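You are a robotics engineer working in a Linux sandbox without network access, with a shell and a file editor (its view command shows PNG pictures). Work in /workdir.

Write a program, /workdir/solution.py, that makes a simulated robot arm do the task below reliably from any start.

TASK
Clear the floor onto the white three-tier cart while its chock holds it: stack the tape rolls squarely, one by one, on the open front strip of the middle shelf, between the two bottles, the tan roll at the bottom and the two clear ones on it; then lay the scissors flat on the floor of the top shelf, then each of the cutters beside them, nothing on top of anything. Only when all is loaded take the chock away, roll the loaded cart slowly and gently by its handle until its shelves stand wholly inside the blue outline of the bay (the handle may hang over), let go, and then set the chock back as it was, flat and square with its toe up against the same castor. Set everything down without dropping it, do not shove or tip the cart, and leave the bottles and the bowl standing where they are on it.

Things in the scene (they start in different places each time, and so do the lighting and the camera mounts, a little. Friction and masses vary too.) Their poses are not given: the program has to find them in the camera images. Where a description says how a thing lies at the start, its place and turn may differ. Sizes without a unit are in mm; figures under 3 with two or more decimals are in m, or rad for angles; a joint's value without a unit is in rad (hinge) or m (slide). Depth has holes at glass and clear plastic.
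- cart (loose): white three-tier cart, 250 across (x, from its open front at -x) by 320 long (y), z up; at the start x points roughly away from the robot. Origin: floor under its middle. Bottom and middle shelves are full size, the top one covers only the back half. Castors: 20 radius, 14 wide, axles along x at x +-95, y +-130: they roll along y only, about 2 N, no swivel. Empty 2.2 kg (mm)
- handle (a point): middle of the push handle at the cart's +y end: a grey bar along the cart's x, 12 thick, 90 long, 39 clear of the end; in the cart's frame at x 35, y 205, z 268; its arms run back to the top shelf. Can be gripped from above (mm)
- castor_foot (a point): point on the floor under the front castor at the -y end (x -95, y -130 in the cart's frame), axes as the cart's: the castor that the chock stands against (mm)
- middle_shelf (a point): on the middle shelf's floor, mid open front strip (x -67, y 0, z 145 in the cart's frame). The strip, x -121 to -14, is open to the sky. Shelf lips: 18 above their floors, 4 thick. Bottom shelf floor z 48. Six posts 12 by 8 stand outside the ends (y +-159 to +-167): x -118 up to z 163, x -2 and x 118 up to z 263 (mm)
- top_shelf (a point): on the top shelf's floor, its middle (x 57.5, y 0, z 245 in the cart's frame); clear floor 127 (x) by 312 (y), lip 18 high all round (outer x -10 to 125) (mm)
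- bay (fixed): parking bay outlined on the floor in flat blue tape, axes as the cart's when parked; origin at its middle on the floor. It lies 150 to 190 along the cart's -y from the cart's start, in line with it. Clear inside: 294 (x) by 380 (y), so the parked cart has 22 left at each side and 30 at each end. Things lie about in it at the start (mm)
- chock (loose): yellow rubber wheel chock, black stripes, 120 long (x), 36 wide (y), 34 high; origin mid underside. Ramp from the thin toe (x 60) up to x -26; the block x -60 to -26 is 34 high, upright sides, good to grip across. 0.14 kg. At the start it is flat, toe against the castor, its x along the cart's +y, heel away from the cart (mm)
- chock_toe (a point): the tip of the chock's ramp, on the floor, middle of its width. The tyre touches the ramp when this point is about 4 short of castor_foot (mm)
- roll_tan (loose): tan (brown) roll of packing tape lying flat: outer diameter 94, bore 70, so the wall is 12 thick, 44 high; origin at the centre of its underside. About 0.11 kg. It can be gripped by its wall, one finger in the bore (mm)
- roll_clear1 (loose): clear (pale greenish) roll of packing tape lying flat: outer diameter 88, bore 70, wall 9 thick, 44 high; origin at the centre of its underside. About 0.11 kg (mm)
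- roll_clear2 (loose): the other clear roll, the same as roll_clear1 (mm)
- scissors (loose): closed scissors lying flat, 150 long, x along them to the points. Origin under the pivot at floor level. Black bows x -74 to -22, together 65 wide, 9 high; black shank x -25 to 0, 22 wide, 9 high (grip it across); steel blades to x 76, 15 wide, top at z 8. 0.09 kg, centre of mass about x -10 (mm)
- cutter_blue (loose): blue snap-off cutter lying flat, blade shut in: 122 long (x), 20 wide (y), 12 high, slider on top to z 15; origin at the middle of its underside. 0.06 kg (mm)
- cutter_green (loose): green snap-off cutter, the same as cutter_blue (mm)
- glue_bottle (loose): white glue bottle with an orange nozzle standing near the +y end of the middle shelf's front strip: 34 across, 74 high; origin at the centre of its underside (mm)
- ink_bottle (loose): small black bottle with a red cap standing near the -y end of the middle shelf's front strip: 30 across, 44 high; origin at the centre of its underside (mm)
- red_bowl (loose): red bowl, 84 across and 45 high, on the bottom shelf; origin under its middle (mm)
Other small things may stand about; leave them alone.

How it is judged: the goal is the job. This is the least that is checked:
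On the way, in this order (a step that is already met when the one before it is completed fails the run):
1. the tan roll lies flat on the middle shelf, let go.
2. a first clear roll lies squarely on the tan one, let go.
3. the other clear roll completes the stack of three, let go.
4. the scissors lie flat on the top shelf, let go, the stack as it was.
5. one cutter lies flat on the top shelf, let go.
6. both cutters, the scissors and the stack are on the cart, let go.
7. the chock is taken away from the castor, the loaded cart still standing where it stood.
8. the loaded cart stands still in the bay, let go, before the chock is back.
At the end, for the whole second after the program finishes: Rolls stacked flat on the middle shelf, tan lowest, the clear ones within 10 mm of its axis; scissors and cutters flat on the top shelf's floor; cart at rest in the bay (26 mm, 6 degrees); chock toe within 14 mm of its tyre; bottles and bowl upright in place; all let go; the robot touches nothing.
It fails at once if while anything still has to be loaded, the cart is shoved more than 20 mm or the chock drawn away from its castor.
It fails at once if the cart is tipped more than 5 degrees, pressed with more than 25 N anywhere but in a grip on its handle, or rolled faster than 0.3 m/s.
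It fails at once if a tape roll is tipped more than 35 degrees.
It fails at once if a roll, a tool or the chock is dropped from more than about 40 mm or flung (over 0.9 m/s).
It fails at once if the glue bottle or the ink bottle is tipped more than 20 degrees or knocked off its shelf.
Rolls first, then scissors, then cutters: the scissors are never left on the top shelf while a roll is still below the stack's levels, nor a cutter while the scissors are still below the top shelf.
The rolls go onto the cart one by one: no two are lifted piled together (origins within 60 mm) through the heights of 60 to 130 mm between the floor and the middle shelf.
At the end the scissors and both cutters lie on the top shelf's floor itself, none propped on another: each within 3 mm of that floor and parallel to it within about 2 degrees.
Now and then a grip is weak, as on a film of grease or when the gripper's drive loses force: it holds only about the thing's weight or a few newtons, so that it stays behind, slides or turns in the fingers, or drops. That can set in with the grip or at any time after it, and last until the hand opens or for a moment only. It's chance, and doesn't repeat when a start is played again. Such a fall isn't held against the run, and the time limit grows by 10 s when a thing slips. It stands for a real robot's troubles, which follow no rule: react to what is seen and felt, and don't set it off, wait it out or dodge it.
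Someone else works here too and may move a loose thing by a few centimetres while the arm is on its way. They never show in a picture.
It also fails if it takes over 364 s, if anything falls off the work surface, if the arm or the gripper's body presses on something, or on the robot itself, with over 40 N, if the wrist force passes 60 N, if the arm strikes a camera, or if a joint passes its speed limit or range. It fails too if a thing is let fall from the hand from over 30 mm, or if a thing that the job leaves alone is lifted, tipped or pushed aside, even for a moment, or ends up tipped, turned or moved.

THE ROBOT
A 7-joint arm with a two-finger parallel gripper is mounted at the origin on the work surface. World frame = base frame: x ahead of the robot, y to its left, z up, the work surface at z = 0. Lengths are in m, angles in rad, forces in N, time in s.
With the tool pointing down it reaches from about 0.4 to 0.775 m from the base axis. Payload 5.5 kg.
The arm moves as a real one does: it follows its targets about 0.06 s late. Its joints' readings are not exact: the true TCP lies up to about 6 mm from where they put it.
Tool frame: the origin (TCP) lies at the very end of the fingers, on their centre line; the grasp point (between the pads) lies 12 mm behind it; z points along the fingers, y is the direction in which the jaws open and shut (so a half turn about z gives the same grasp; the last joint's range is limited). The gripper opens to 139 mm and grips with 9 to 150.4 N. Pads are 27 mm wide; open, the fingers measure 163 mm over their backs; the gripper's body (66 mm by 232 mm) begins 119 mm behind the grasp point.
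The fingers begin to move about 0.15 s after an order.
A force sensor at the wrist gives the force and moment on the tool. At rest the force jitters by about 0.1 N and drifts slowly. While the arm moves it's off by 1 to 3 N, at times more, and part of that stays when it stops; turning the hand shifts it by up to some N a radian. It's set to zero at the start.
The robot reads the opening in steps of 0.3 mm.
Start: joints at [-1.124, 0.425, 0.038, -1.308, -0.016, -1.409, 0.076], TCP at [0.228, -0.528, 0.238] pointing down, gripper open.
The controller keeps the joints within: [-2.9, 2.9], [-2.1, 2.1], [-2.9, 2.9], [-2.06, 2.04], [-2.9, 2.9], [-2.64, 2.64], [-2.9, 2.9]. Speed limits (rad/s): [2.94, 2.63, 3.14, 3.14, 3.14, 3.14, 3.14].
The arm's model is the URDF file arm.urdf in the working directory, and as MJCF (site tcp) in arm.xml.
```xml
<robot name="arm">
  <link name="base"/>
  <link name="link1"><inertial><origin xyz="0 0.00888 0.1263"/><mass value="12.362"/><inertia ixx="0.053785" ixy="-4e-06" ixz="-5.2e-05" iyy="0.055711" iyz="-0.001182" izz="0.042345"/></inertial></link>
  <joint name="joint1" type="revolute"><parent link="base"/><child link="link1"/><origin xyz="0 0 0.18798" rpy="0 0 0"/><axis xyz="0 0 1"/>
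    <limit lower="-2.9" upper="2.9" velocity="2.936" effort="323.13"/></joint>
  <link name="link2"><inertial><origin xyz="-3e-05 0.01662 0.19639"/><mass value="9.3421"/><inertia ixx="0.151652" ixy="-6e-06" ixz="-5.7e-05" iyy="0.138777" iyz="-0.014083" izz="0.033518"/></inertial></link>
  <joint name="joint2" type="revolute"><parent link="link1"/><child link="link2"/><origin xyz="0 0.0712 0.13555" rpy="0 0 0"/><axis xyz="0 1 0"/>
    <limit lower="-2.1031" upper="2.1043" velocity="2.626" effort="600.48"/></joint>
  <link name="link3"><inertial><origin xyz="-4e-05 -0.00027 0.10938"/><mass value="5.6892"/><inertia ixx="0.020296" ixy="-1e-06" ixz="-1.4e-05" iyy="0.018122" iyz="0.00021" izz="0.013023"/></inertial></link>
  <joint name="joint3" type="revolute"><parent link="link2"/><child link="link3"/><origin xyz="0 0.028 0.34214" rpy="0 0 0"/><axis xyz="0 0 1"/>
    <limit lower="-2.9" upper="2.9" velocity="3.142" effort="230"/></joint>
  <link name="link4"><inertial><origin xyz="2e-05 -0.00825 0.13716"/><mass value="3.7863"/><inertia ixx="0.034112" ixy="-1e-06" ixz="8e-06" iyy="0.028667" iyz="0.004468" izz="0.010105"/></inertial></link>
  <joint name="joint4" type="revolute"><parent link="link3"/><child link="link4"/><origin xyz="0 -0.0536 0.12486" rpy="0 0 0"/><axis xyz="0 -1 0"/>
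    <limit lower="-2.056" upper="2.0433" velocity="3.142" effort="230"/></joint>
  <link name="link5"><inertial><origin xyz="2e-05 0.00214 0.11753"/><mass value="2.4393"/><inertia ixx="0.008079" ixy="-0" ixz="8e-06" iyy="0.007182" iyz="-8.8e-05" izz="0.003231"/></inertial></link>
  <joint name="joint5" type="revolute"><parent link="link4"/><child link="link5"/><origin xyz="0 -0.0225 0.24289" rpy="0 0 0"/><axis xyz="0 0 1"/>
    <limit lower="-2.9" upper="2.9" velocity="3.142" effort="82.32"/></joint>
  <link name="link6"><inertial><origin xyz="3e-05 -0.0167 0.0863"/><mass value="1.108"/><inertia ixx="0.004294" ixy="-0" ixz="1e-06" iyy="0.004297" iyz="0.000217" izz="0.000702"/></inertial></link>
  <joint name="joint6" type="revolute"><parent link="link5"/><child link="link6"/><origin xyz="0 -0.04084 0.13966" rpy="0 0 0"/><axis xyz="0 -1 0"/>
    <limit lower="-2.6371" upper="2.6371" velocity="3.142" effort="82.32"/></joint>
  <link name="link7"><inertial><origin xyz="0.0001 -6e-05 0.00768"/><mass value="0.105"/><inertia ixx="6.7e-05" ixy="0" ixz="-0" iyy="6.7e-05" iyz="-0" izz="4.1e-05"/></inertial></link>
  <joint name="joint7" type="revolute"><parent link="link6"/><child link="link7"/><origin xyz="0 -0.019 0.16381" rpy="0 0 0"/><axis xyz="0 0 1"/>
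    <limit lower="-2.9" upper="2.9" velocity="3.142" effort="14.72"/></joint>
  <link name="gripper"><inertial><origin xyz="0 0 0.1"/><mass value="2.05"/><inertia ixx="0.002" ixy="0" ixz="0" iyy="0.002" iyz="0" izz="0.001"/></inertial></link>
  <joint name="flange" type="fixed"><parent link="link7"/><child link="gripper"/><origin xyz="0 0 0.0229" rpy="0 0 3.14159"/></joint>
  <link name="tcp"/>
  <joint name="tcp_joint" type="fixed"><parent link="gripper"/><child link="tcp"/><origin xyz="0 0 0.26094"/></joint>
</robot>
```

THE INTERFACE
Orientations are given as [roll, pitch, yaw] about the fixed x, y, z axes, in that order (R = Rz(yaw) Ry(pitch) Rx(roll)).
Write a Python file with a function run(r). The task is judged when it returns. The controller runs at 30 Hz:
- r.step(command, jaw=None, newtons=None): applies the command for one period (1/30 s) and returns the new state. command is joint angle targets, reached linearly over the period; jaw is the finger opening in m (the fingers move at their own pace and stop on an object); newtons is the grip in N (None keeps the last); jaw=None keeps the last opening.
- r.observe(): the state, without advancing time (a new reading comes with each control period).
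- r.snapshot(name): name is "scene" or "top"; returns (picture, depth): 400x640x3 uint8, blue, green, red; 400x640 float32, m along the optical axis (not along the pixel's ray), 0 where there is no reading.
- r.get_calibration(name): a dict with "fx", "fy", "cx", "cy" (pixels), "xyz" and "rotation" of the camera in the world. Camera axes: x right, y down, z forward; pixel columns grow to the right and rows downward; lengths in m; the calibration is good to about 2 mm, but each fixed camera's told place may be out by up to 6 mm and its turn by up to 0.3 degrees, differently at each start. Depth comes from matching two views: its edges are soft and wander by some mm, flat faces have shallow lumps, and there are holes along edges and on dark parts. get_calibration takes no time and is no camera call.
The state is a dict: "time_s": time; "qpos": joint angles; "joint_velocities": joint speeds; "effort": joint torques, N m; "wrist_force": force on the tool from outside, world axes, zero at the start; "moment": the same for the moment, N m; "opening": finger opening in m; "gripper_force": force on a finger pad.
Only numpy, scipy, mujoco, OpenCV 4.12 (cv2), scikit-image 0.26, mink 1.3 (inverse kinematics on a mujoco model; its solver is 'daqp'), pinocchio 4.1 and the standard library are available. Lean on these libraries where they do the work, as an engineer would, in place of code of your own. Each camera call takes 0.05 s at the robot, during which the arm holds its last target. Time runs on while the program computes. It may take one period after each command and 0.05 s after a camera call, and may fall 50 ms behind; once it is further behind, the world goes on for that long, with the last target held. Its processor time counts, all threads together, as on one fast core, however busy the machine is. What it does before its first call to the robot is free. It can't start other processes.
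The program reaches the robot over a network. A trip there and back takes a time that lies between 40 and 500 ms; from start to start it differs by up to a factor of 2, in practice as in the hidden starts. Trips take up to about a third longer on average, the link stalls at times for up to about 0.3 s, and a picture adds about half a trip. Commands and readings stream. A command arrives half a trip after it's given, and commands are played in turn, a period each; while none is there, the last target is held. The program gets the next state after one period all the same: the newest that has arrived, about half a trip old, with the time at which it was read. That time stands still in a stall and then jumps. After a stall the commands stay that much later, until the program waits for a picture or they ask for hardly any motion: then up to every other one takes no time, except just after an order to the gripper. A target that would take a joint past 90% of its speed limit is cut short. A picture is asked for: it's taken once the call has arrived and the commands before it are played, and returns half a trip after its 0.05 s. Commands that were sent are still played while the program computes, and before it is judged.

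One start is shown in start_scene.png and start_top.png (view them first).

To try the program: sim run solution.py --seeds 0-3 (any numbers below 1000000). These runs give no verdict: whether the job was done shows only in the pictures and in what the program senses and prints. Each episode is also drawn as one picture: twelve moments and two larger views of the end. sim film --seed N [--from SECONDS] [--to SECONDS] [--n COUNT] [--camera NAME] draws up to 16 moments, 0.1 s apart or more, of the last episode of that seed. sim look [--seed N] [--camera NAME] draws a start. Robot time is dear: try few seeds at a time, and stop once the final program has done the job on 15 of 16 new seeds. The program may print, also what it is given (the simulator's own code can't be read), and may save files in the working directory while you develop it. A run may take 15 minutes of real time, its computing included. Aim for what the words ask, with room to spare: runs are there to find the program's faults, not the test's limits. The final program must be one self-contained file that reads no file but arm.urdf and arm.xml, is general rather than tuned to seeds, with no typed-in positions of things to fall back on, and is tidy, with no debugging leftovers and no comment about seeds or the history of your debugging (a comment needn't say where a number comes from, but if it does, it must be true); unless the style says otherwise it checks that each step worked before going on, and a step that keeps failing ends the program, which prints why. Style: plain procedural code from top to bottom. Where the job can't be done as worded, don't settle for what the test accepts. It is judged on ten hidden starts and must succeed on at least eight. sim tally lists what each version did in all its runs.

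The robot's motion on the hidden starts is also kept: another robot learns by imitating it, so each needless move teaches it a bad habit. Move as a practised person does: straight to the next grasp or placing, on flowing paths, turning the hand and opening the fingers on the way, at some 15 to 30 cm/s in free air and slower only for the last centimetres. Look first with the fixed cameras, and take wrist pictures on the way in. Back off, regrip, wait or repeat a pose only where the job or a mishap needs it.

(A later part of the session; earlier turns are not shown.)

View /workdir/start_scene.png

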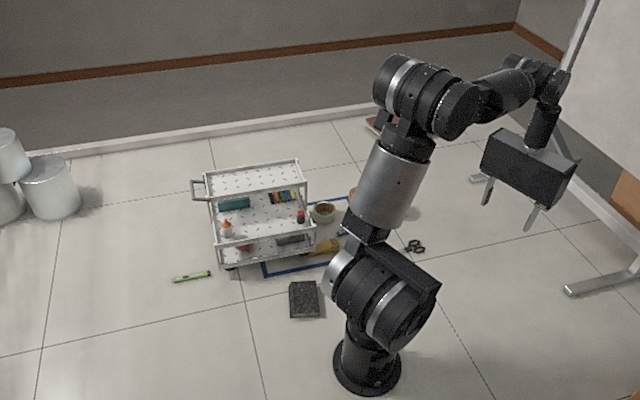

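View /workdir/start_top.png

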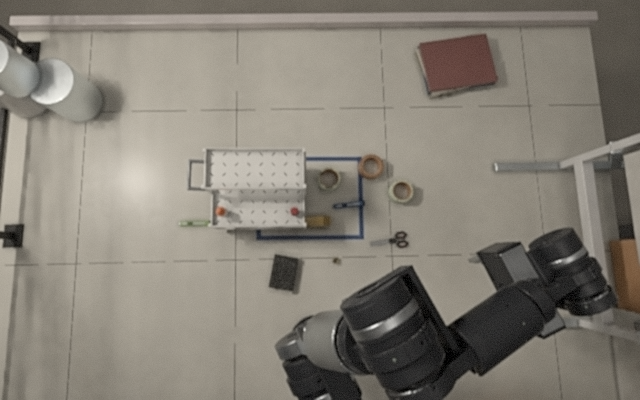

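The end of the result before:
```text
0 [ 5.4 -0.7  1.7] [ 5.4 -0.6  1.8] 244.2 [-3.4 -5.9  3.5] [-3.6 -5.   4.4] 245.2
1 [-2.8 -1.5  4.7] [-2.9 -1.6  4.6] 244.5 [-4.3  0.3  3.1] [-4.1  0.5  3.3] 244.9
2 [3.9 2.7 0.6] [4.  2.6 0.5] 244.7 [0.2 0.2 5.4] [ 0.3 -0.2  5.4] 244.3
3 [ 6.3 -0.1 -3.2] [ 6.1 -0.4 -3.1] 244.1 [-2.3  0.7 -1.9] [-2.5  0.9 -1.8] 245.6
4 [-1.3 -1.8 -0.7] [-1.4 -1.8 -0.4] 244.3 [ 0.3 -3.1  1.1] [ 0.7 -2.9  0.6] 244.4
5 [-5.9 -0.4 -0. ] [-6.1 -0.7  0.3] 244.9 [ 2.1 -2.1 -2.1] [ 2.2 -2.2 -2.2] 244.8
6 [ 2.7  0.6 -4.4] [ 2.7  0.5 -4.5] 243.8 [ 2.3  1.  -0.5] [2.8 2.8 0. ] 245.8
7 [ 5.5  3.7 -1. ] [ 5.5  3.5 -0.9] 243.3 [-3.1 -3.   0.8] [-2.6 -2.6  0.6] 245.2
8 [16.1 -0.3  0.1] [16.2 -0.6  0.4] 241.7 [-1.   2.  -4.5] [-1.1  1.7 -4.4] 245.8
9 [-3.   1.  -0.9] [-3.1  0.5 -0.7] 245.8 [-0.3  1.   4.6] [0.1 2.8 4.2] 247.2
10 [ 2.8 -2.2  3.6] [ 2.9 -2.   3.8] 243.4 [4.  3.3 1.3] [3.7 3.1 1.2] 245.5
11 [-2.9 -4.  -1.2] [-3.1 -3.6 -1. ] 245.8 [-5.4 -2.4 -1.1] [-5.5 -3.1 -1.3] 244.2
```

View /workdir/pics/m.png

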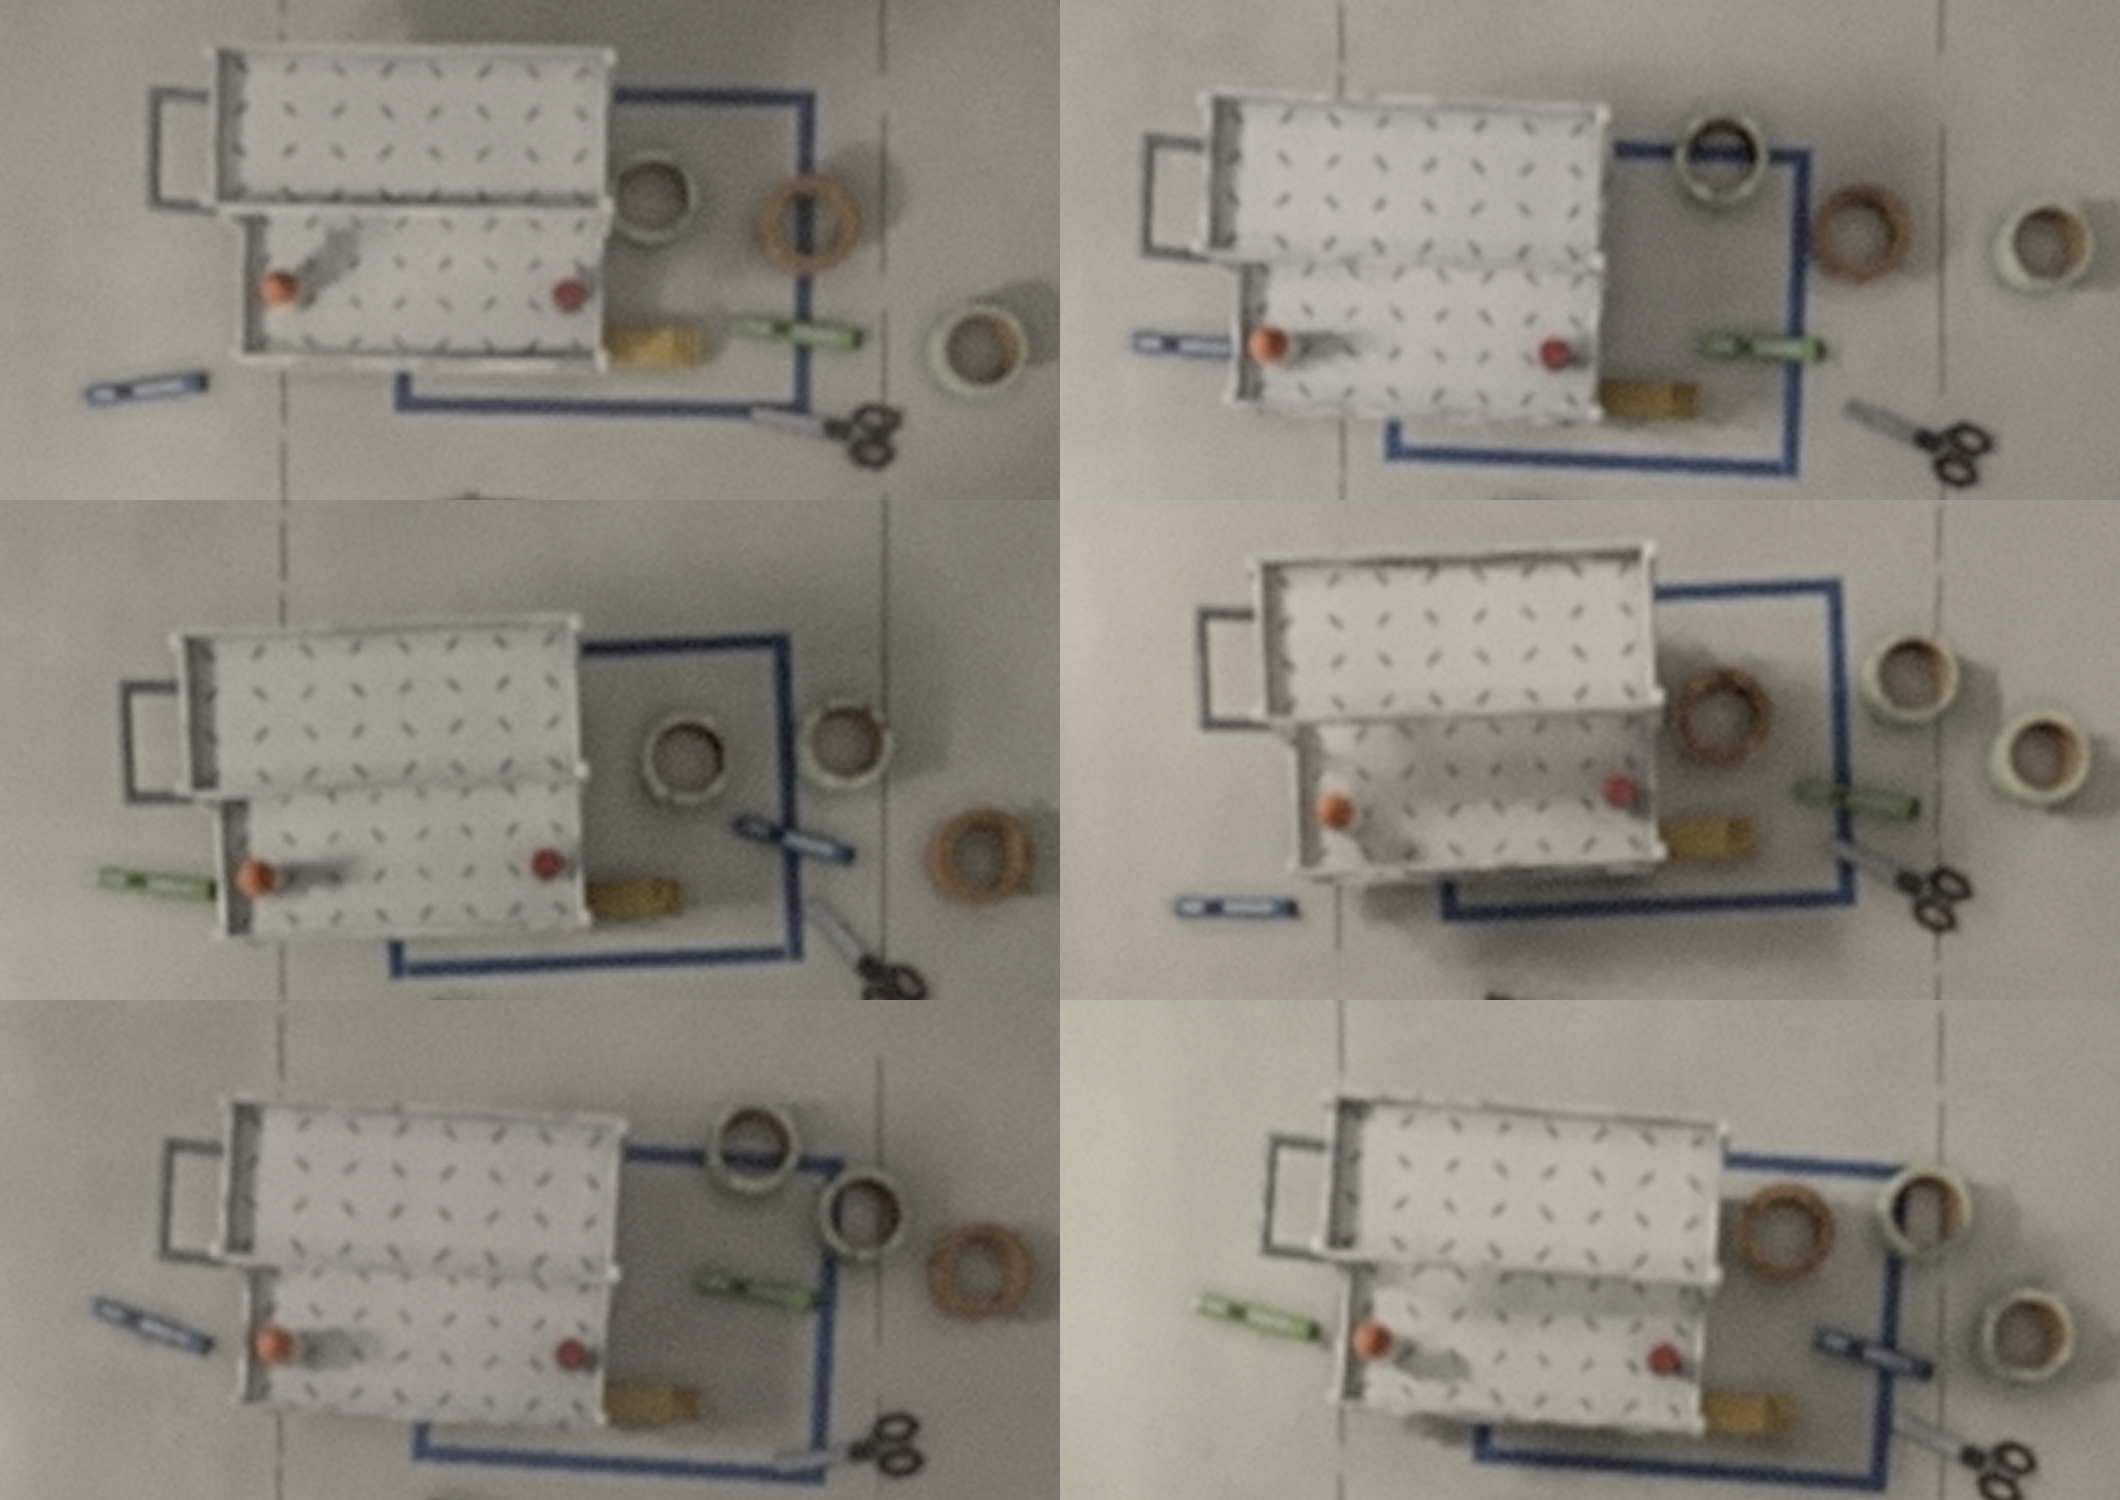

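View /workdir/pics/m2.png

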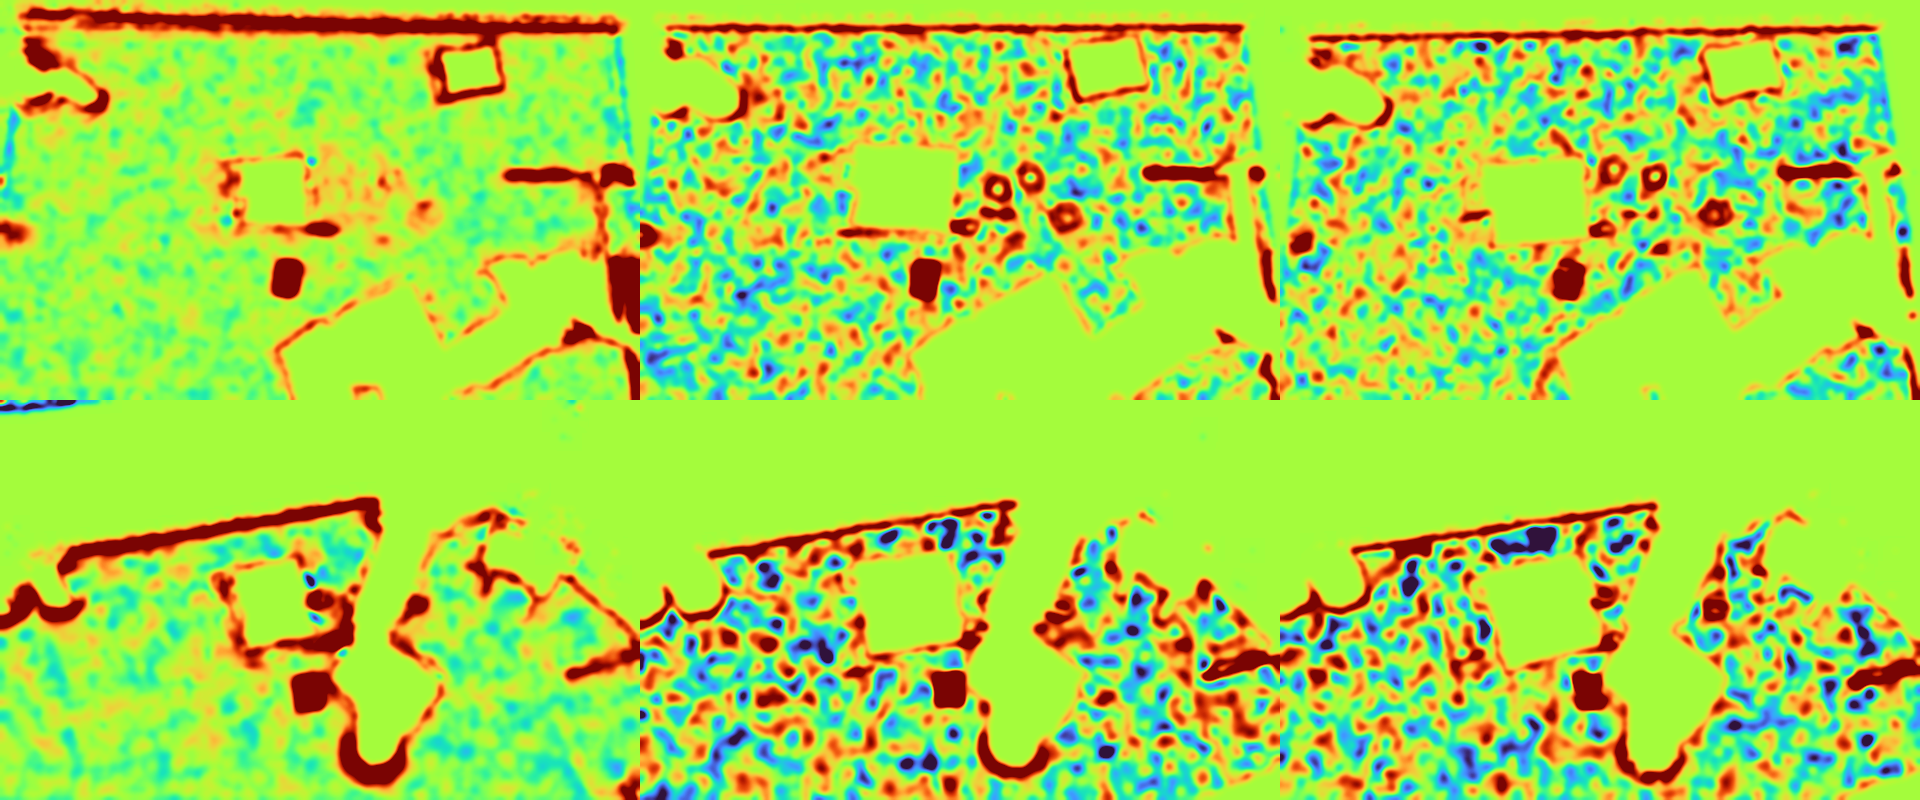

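```bash
cd /workdir; cat > dev/explore.py <<'E'
import numpy as np, pickle, mujoco, mink, time
from scipy.spatial.transform import Rotation as Rot
np.set_printoptions(precision=4,suppress=True,linewidth=150)
def run(r):
    m=mujoco.MjModel.from_xml_path('arm.xml'); cfg=mink.Configuration(m)
    ft=mink.FrameTask('tcp','site',1,.5); pt=mink.PostureTask(m,[0,0,.1,0,0,0,0])
    s=r.observe(); cfg.update(s['qpos'])
    T=cfg.get_transform_frame_to_world('tcp','site'); R=T.rotation().as_matrix()
    cur=np.r_[T.translation(),np.arctan2(R[1,0],R[0,0]),s['qpos'][2]]; print(cur)
    def ik(p):
        ft.set_target(mink.SE3.from_rotation_and_translation(mink.SO3.from_rpy_radians(np.pi,0,p[3]),p[:3]))
        pt.set_target(np.array([0,0,p[4],0,0,0,0]))
        for _ in range(2): cfg.integrate_inplace(mink.solve_ik(cfg,[ft,pt],1,'daqp',1e-6),1)
        return cfg.q
    def go(p,jaw=None):
        nonlocal cur
        p=np.array(p,float); n=int(30*max(np.linalg.norm((p-cur)[:3])/.2,abs(p-cur)[3:].max()/.8,.6)); a=cur
        for i in range(1,n+1):
            u=i/n; r.step(ik(a+(p-a)*u**3*(10-15*u+6*u*u)),jaw)
        cur=p
    out=[]
    def snap():
        t=r.snapshot('top'); sc=r.snapshot('scene'); s=r.observe(); print(cur,s['qpos'],(s['qpos']-cfg.q)*1000,s['wrist_force'],s['opening'])
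        out.append(dict(top=t,scene=sc,s=s,p=cur.copy()))
    y0=cur[3]; Y=np.pi/2 if y0>0 else -3*np.pi/2
    snap()
    go([.5,-.38,.11,Y,0],.04); snap()
    go([.62,-.22,.11,Y,0]); snap()
    go([.62,-.22,.11,Y,.6]); snap()
    go([.6,-.06,.11,Y,.6]); snap()
    go([.6,-.06,.11,Y,0]); snap()
    go([.6,-.06,.11,Y,-.6]); snap()
    go([.5,-.15,.08,Y,-.6]); snap()
    go([.5,-.15,.08,Y,.6]); snap()
    go([.5,-.15,.36,Y,.6])
    go([.5,.2,.36,Y+1.57,.6]); snap()
    go([.5,.5,.36,Y,.6]); 
    go([.5,.5,.16,Y,.6]); snap()
    go([.3,.5,.16,Y,0]); go([.3,.5,.012,Y,0]); snap()
    f0=r.observe()['wrist_force']; c2=mink.Configuration(m)
    hit=0
    for i in range(150):
        if not hit: cur[2]-=.0002
        s=r.step(ik(cur)); c2.update(s['qpos']); f=s['wrist_force']-f0
        if i%5==0 or f[2]>1: print(i,s['time_s'],round(cur[2]*1e3,2),c2.get_transform_frame_to_world('tcp','site').translation()*1e3,f)
        if f[2]>3 or hit: hit+=1
        if hit>12 or f[2]>35: break
    go([.3,.5,.05,Y,0])
    for j in (0,.06):
      for i in range(24):
        s=r.step(cfg.q,j,30); print(i,s['time_s'],s['opening'],s['gripper_force'])
    pickle.dump(dict(shots=out,top_cal=r.get_calibration('top'),scene_cal=r.get_calibration('scene')),open('/workdir/data/ex.pkl','wb'))
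E
sim run dev/explore.py --seeds 0; python -c "
import pickle,cv2,numpy as np
S=pickle.load(open('data/ex.pkl','rb'))['shots']
for n,f in (('top','m'),('scene','m2')):
  c=[s[n][0] for s in S]
  cv2.imwrite(f'pics/{f}.png',np.vstack([np.hstack(c[i:i+3]) for i in (0,3,6,9)]))"
```

View /workdir/pics/m.png

View /workdir/pics/m2.png

```text
seed 0: stopped at 5.97 s: the force at the wrist passed 60 N (5.97 s)
  peaks (forces smoothed over 0.04 s; joint_speed as a share of its limit): {'wrist_N': 91.28, 'joint_speed': 0.76}
  printed:
    [ 0.2274 -0.5277  0.2379 -1.164   0.0377]
    [ 0.2274 -0.5277  0.2379 -1.164   0.0377] [-1.1244  0.4254  0.0377 -1.309  -0.0155 -1.4088  0.0764] [ 0.0003  0.0019 -0.0033 -0.0027  0.0024  0.0062  0.0005] [ 0.0083 -0.0456 -0.0311] 0.138572
    [ 0.5    -0.38    0.11   -4.7124  0.    ] [-0.0992  0.9067 -0.8783 -1.533   0.8498 -1.0997  2.9004] [-0.7735  1.6038 -0.2319 -0.2087  0.0995  0.1038  0.4214] [-0.9326 -7.9748 -0.0898] 0.040131
seed 0 drawn, picture: /workdir/pics/film_13_0.png
1 run
Traceback (most recent call last):
  File "<string>", line 3, in <module>
    S=pickle.load(open('data/ex.pkl','rb'))['shots']
                  ~~~~^^^^^^^^^^^^^^^^^^^^
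FileNotFoundError: [Errno 2] No such file or directory: 'data/ex.pkl'
```

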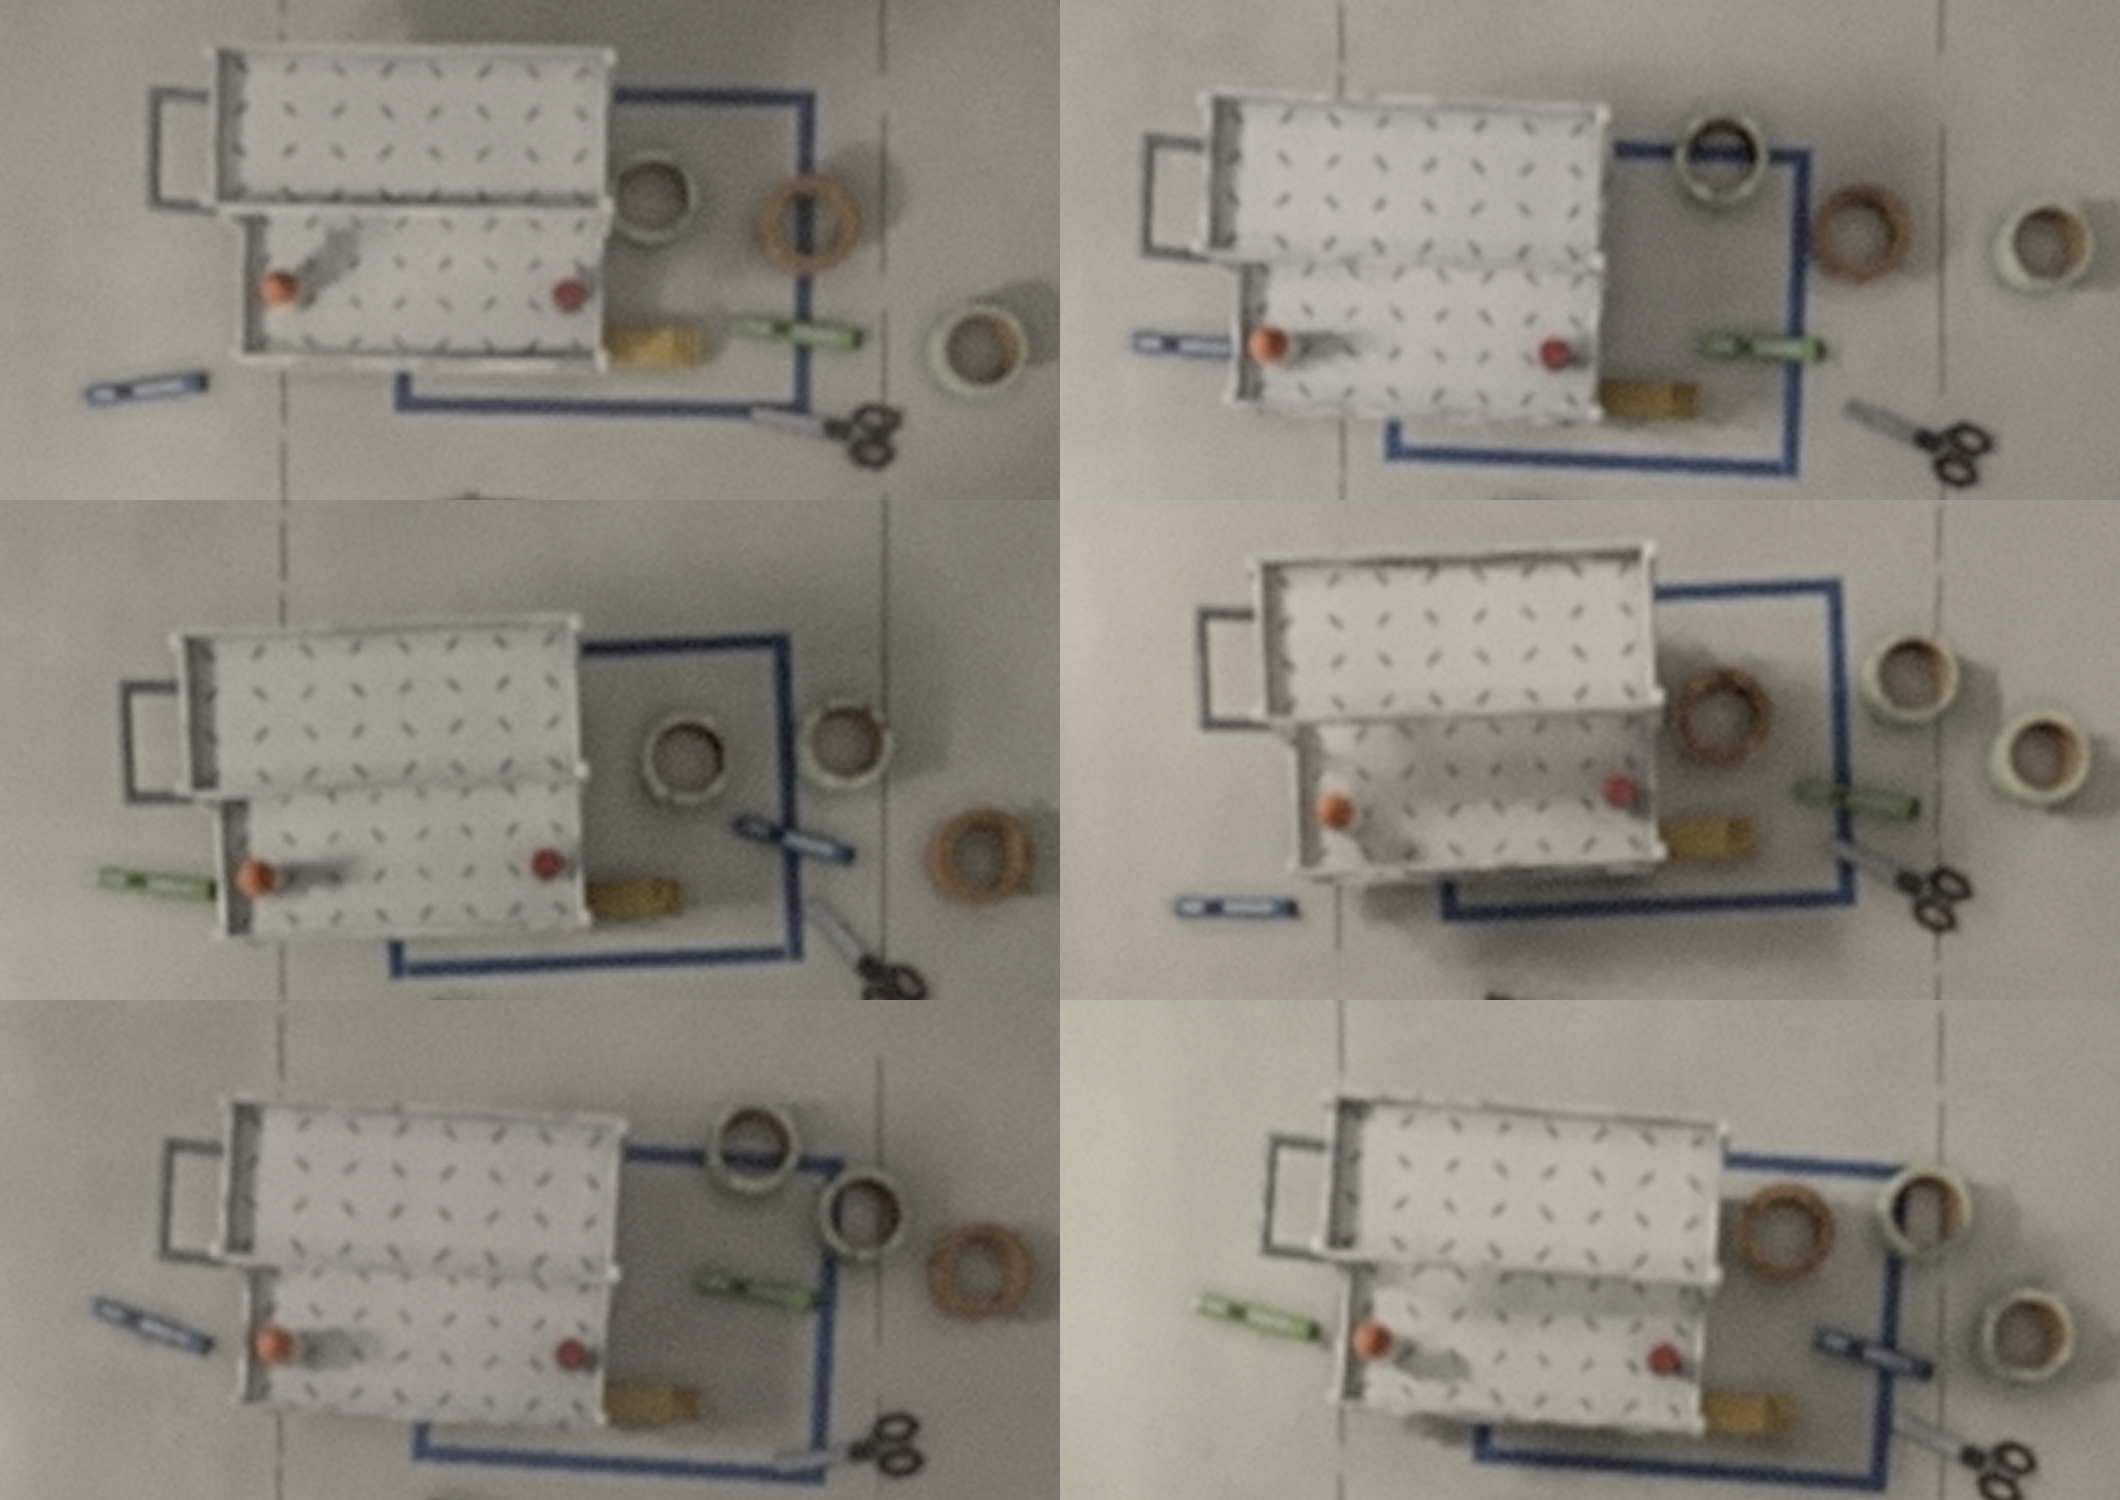

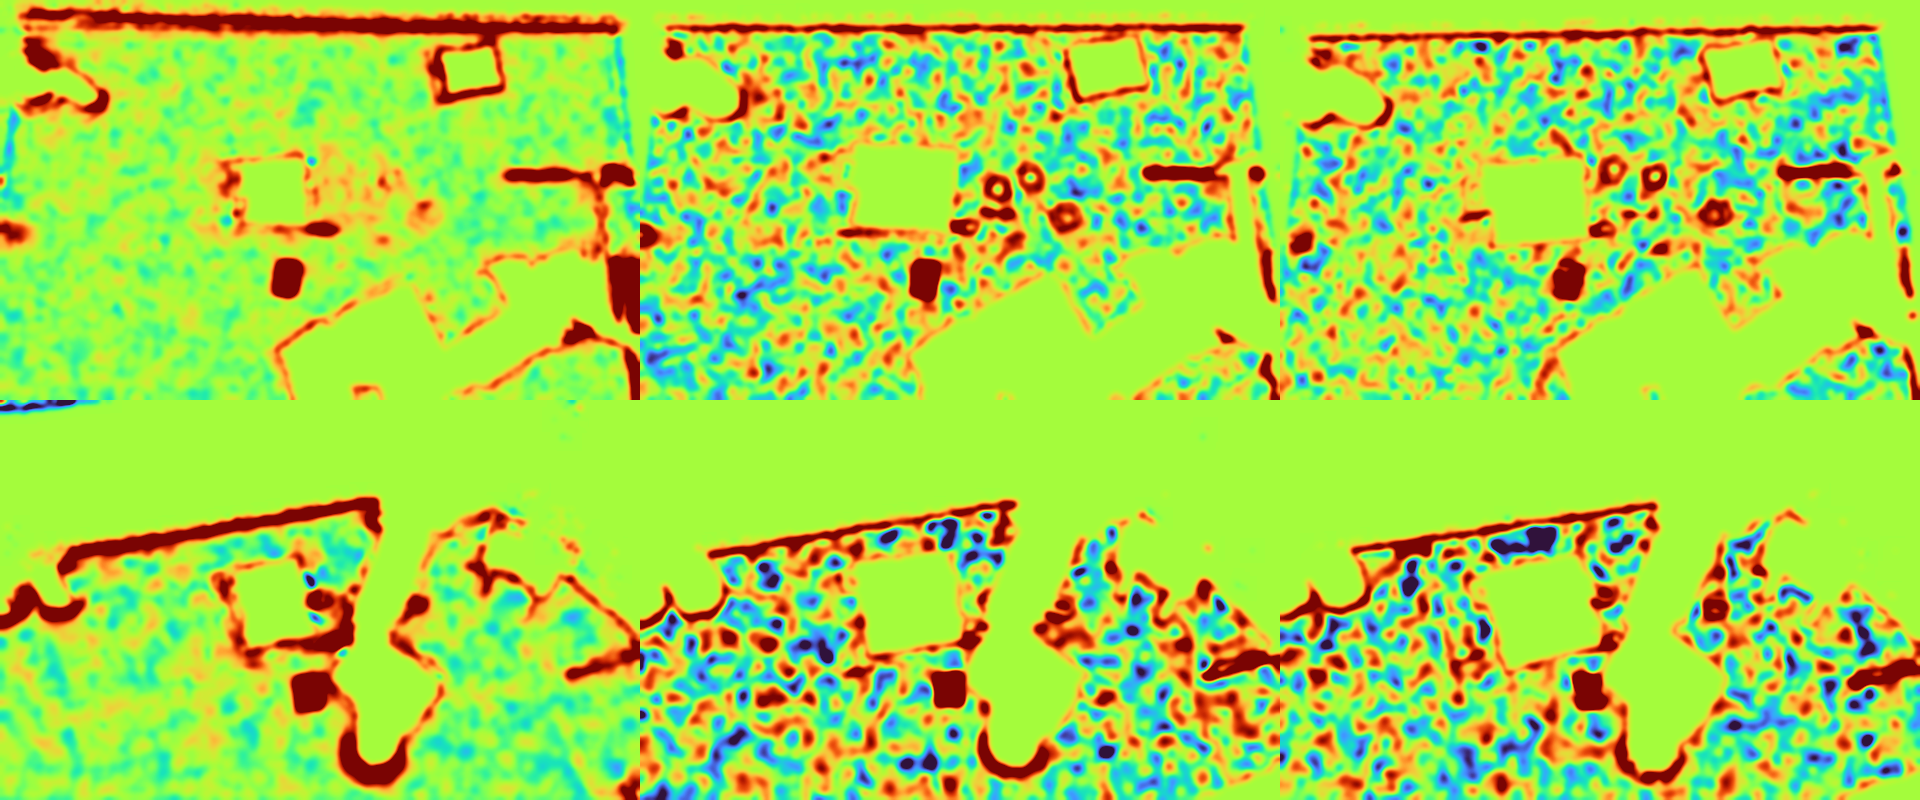

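```bash
cd /workdir; sed -i 's/Y=np.pi\/2 if y0>0 else -3\*np.pi\/2/Y=-np.pi\/2/' dev/explore.py; cat > dev/dry.py <<'E'
import sys,numpy as np,time; sys.path.insert(0,'dev'); import explore
class R:
    q=np.array([-1.124, 0.425, 0.038, -1.308, -0.016, -1.409, 0.076]); v=0;n=0
    def observe(s): return dict(qpos=s.q.copy(),wrist_force=np.zeros(3),opening=0,time_s=0,gripper_force=0)
    def step(s,q,j=None,n=None): s.v=np.maximum(s.v,abs(q-s.q)*30); s.q=q.copy(); s.n+=1; return s.observe()
    def snapshot(s,n): pass
    def get_calibration(s,n): pass
r=R(); t=time.time(); explore.run(r); print(r.v,(time.time()-t)/r.n)
E
python dev/dry.py | (head -13|cut -c1-110; tail -1)
```

```text
[ 0.2279 -0.528   0.2385 -1.1628  0.038 ]
[ 0.2279 -0.528   0.2385 -1.1628  0.038 ] [-1.124  0.425  0.038 -1.308 -0.016 -1.409  0.076] [0. 0. 0. 0. 0. 0
[ 0.5    -0.38    0.11   -1.5708  0.    ] [-0.5913  0.624   0.     -1.3351 -0.     -1.1824  0.9795] [0. 0. 0. 
[ 0.62   -0.22    0.11   -1.5708  0.    ] [-0.2851  0.6866  0.     -1.2228 -0.     -1.2322  1.2857] [0. 0. 0. 
[ 0.62   -0.22    0.11   -1.5708  0.6   ] [-0.6521  0.6015  0.6    -1.4122 -0.3454 -1.2335  1.5508] [0. 0. 0. 
[ 0.6    -0.06    0.11   -1.5708  0.6   ] [-0.4472  0.4873  0.6    -1.6022 -0.2947 -1.1439  1.7924] [0. 0. 0. 
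[ 0.6    -0.06    0.11   -1.5708  0.    ] [-0.0387  0.5738  0.     -1.423  -0.     -1.1448  1.5321] [0. 0. 0. 
[ 0.6    -0.06    0.11   -1.5708 -0.6   ] [ 0.2702  0.784  -0.6    -1.2523  0.4363 -1.2326  1.2364] [0. 0. 0. 
[ 0.5    -0.15    0.08   -1.5708 -0.6   ] [ 0.1543  0.6704 -0.6    -1.5455  0.415  -1.0555  1.0193] [0. 0. 0. 
[ 0.5    -0.15    0.08   -1.5708  0.6   ] [-0.6773  0.3629  0.6    -1.8854 -0.2459 -0.9669  1.6041] [0. 0. 0. 
[ 0.5     0.2     0.36   -0.0008  0.6   ] [ 0.0152  0.2358  0.6    -1.2692 -0.133  -1.6757  0.589 ] [0. 0. 0. 
[ 0.5     0.5     0.16   -1.5708  0.6   ] [ 1.0104  1.4091  0.6     0.7179 -0.832  -2.2877  2.066 ] [0. 0. 0. 
[ 0.3     0.5     0.012  -1.5708  0.    ] [ 1.17    1.9997  0.1197  1.5093 -0.2376 -2.6371  2.482 ] [0. 0. 0.
```

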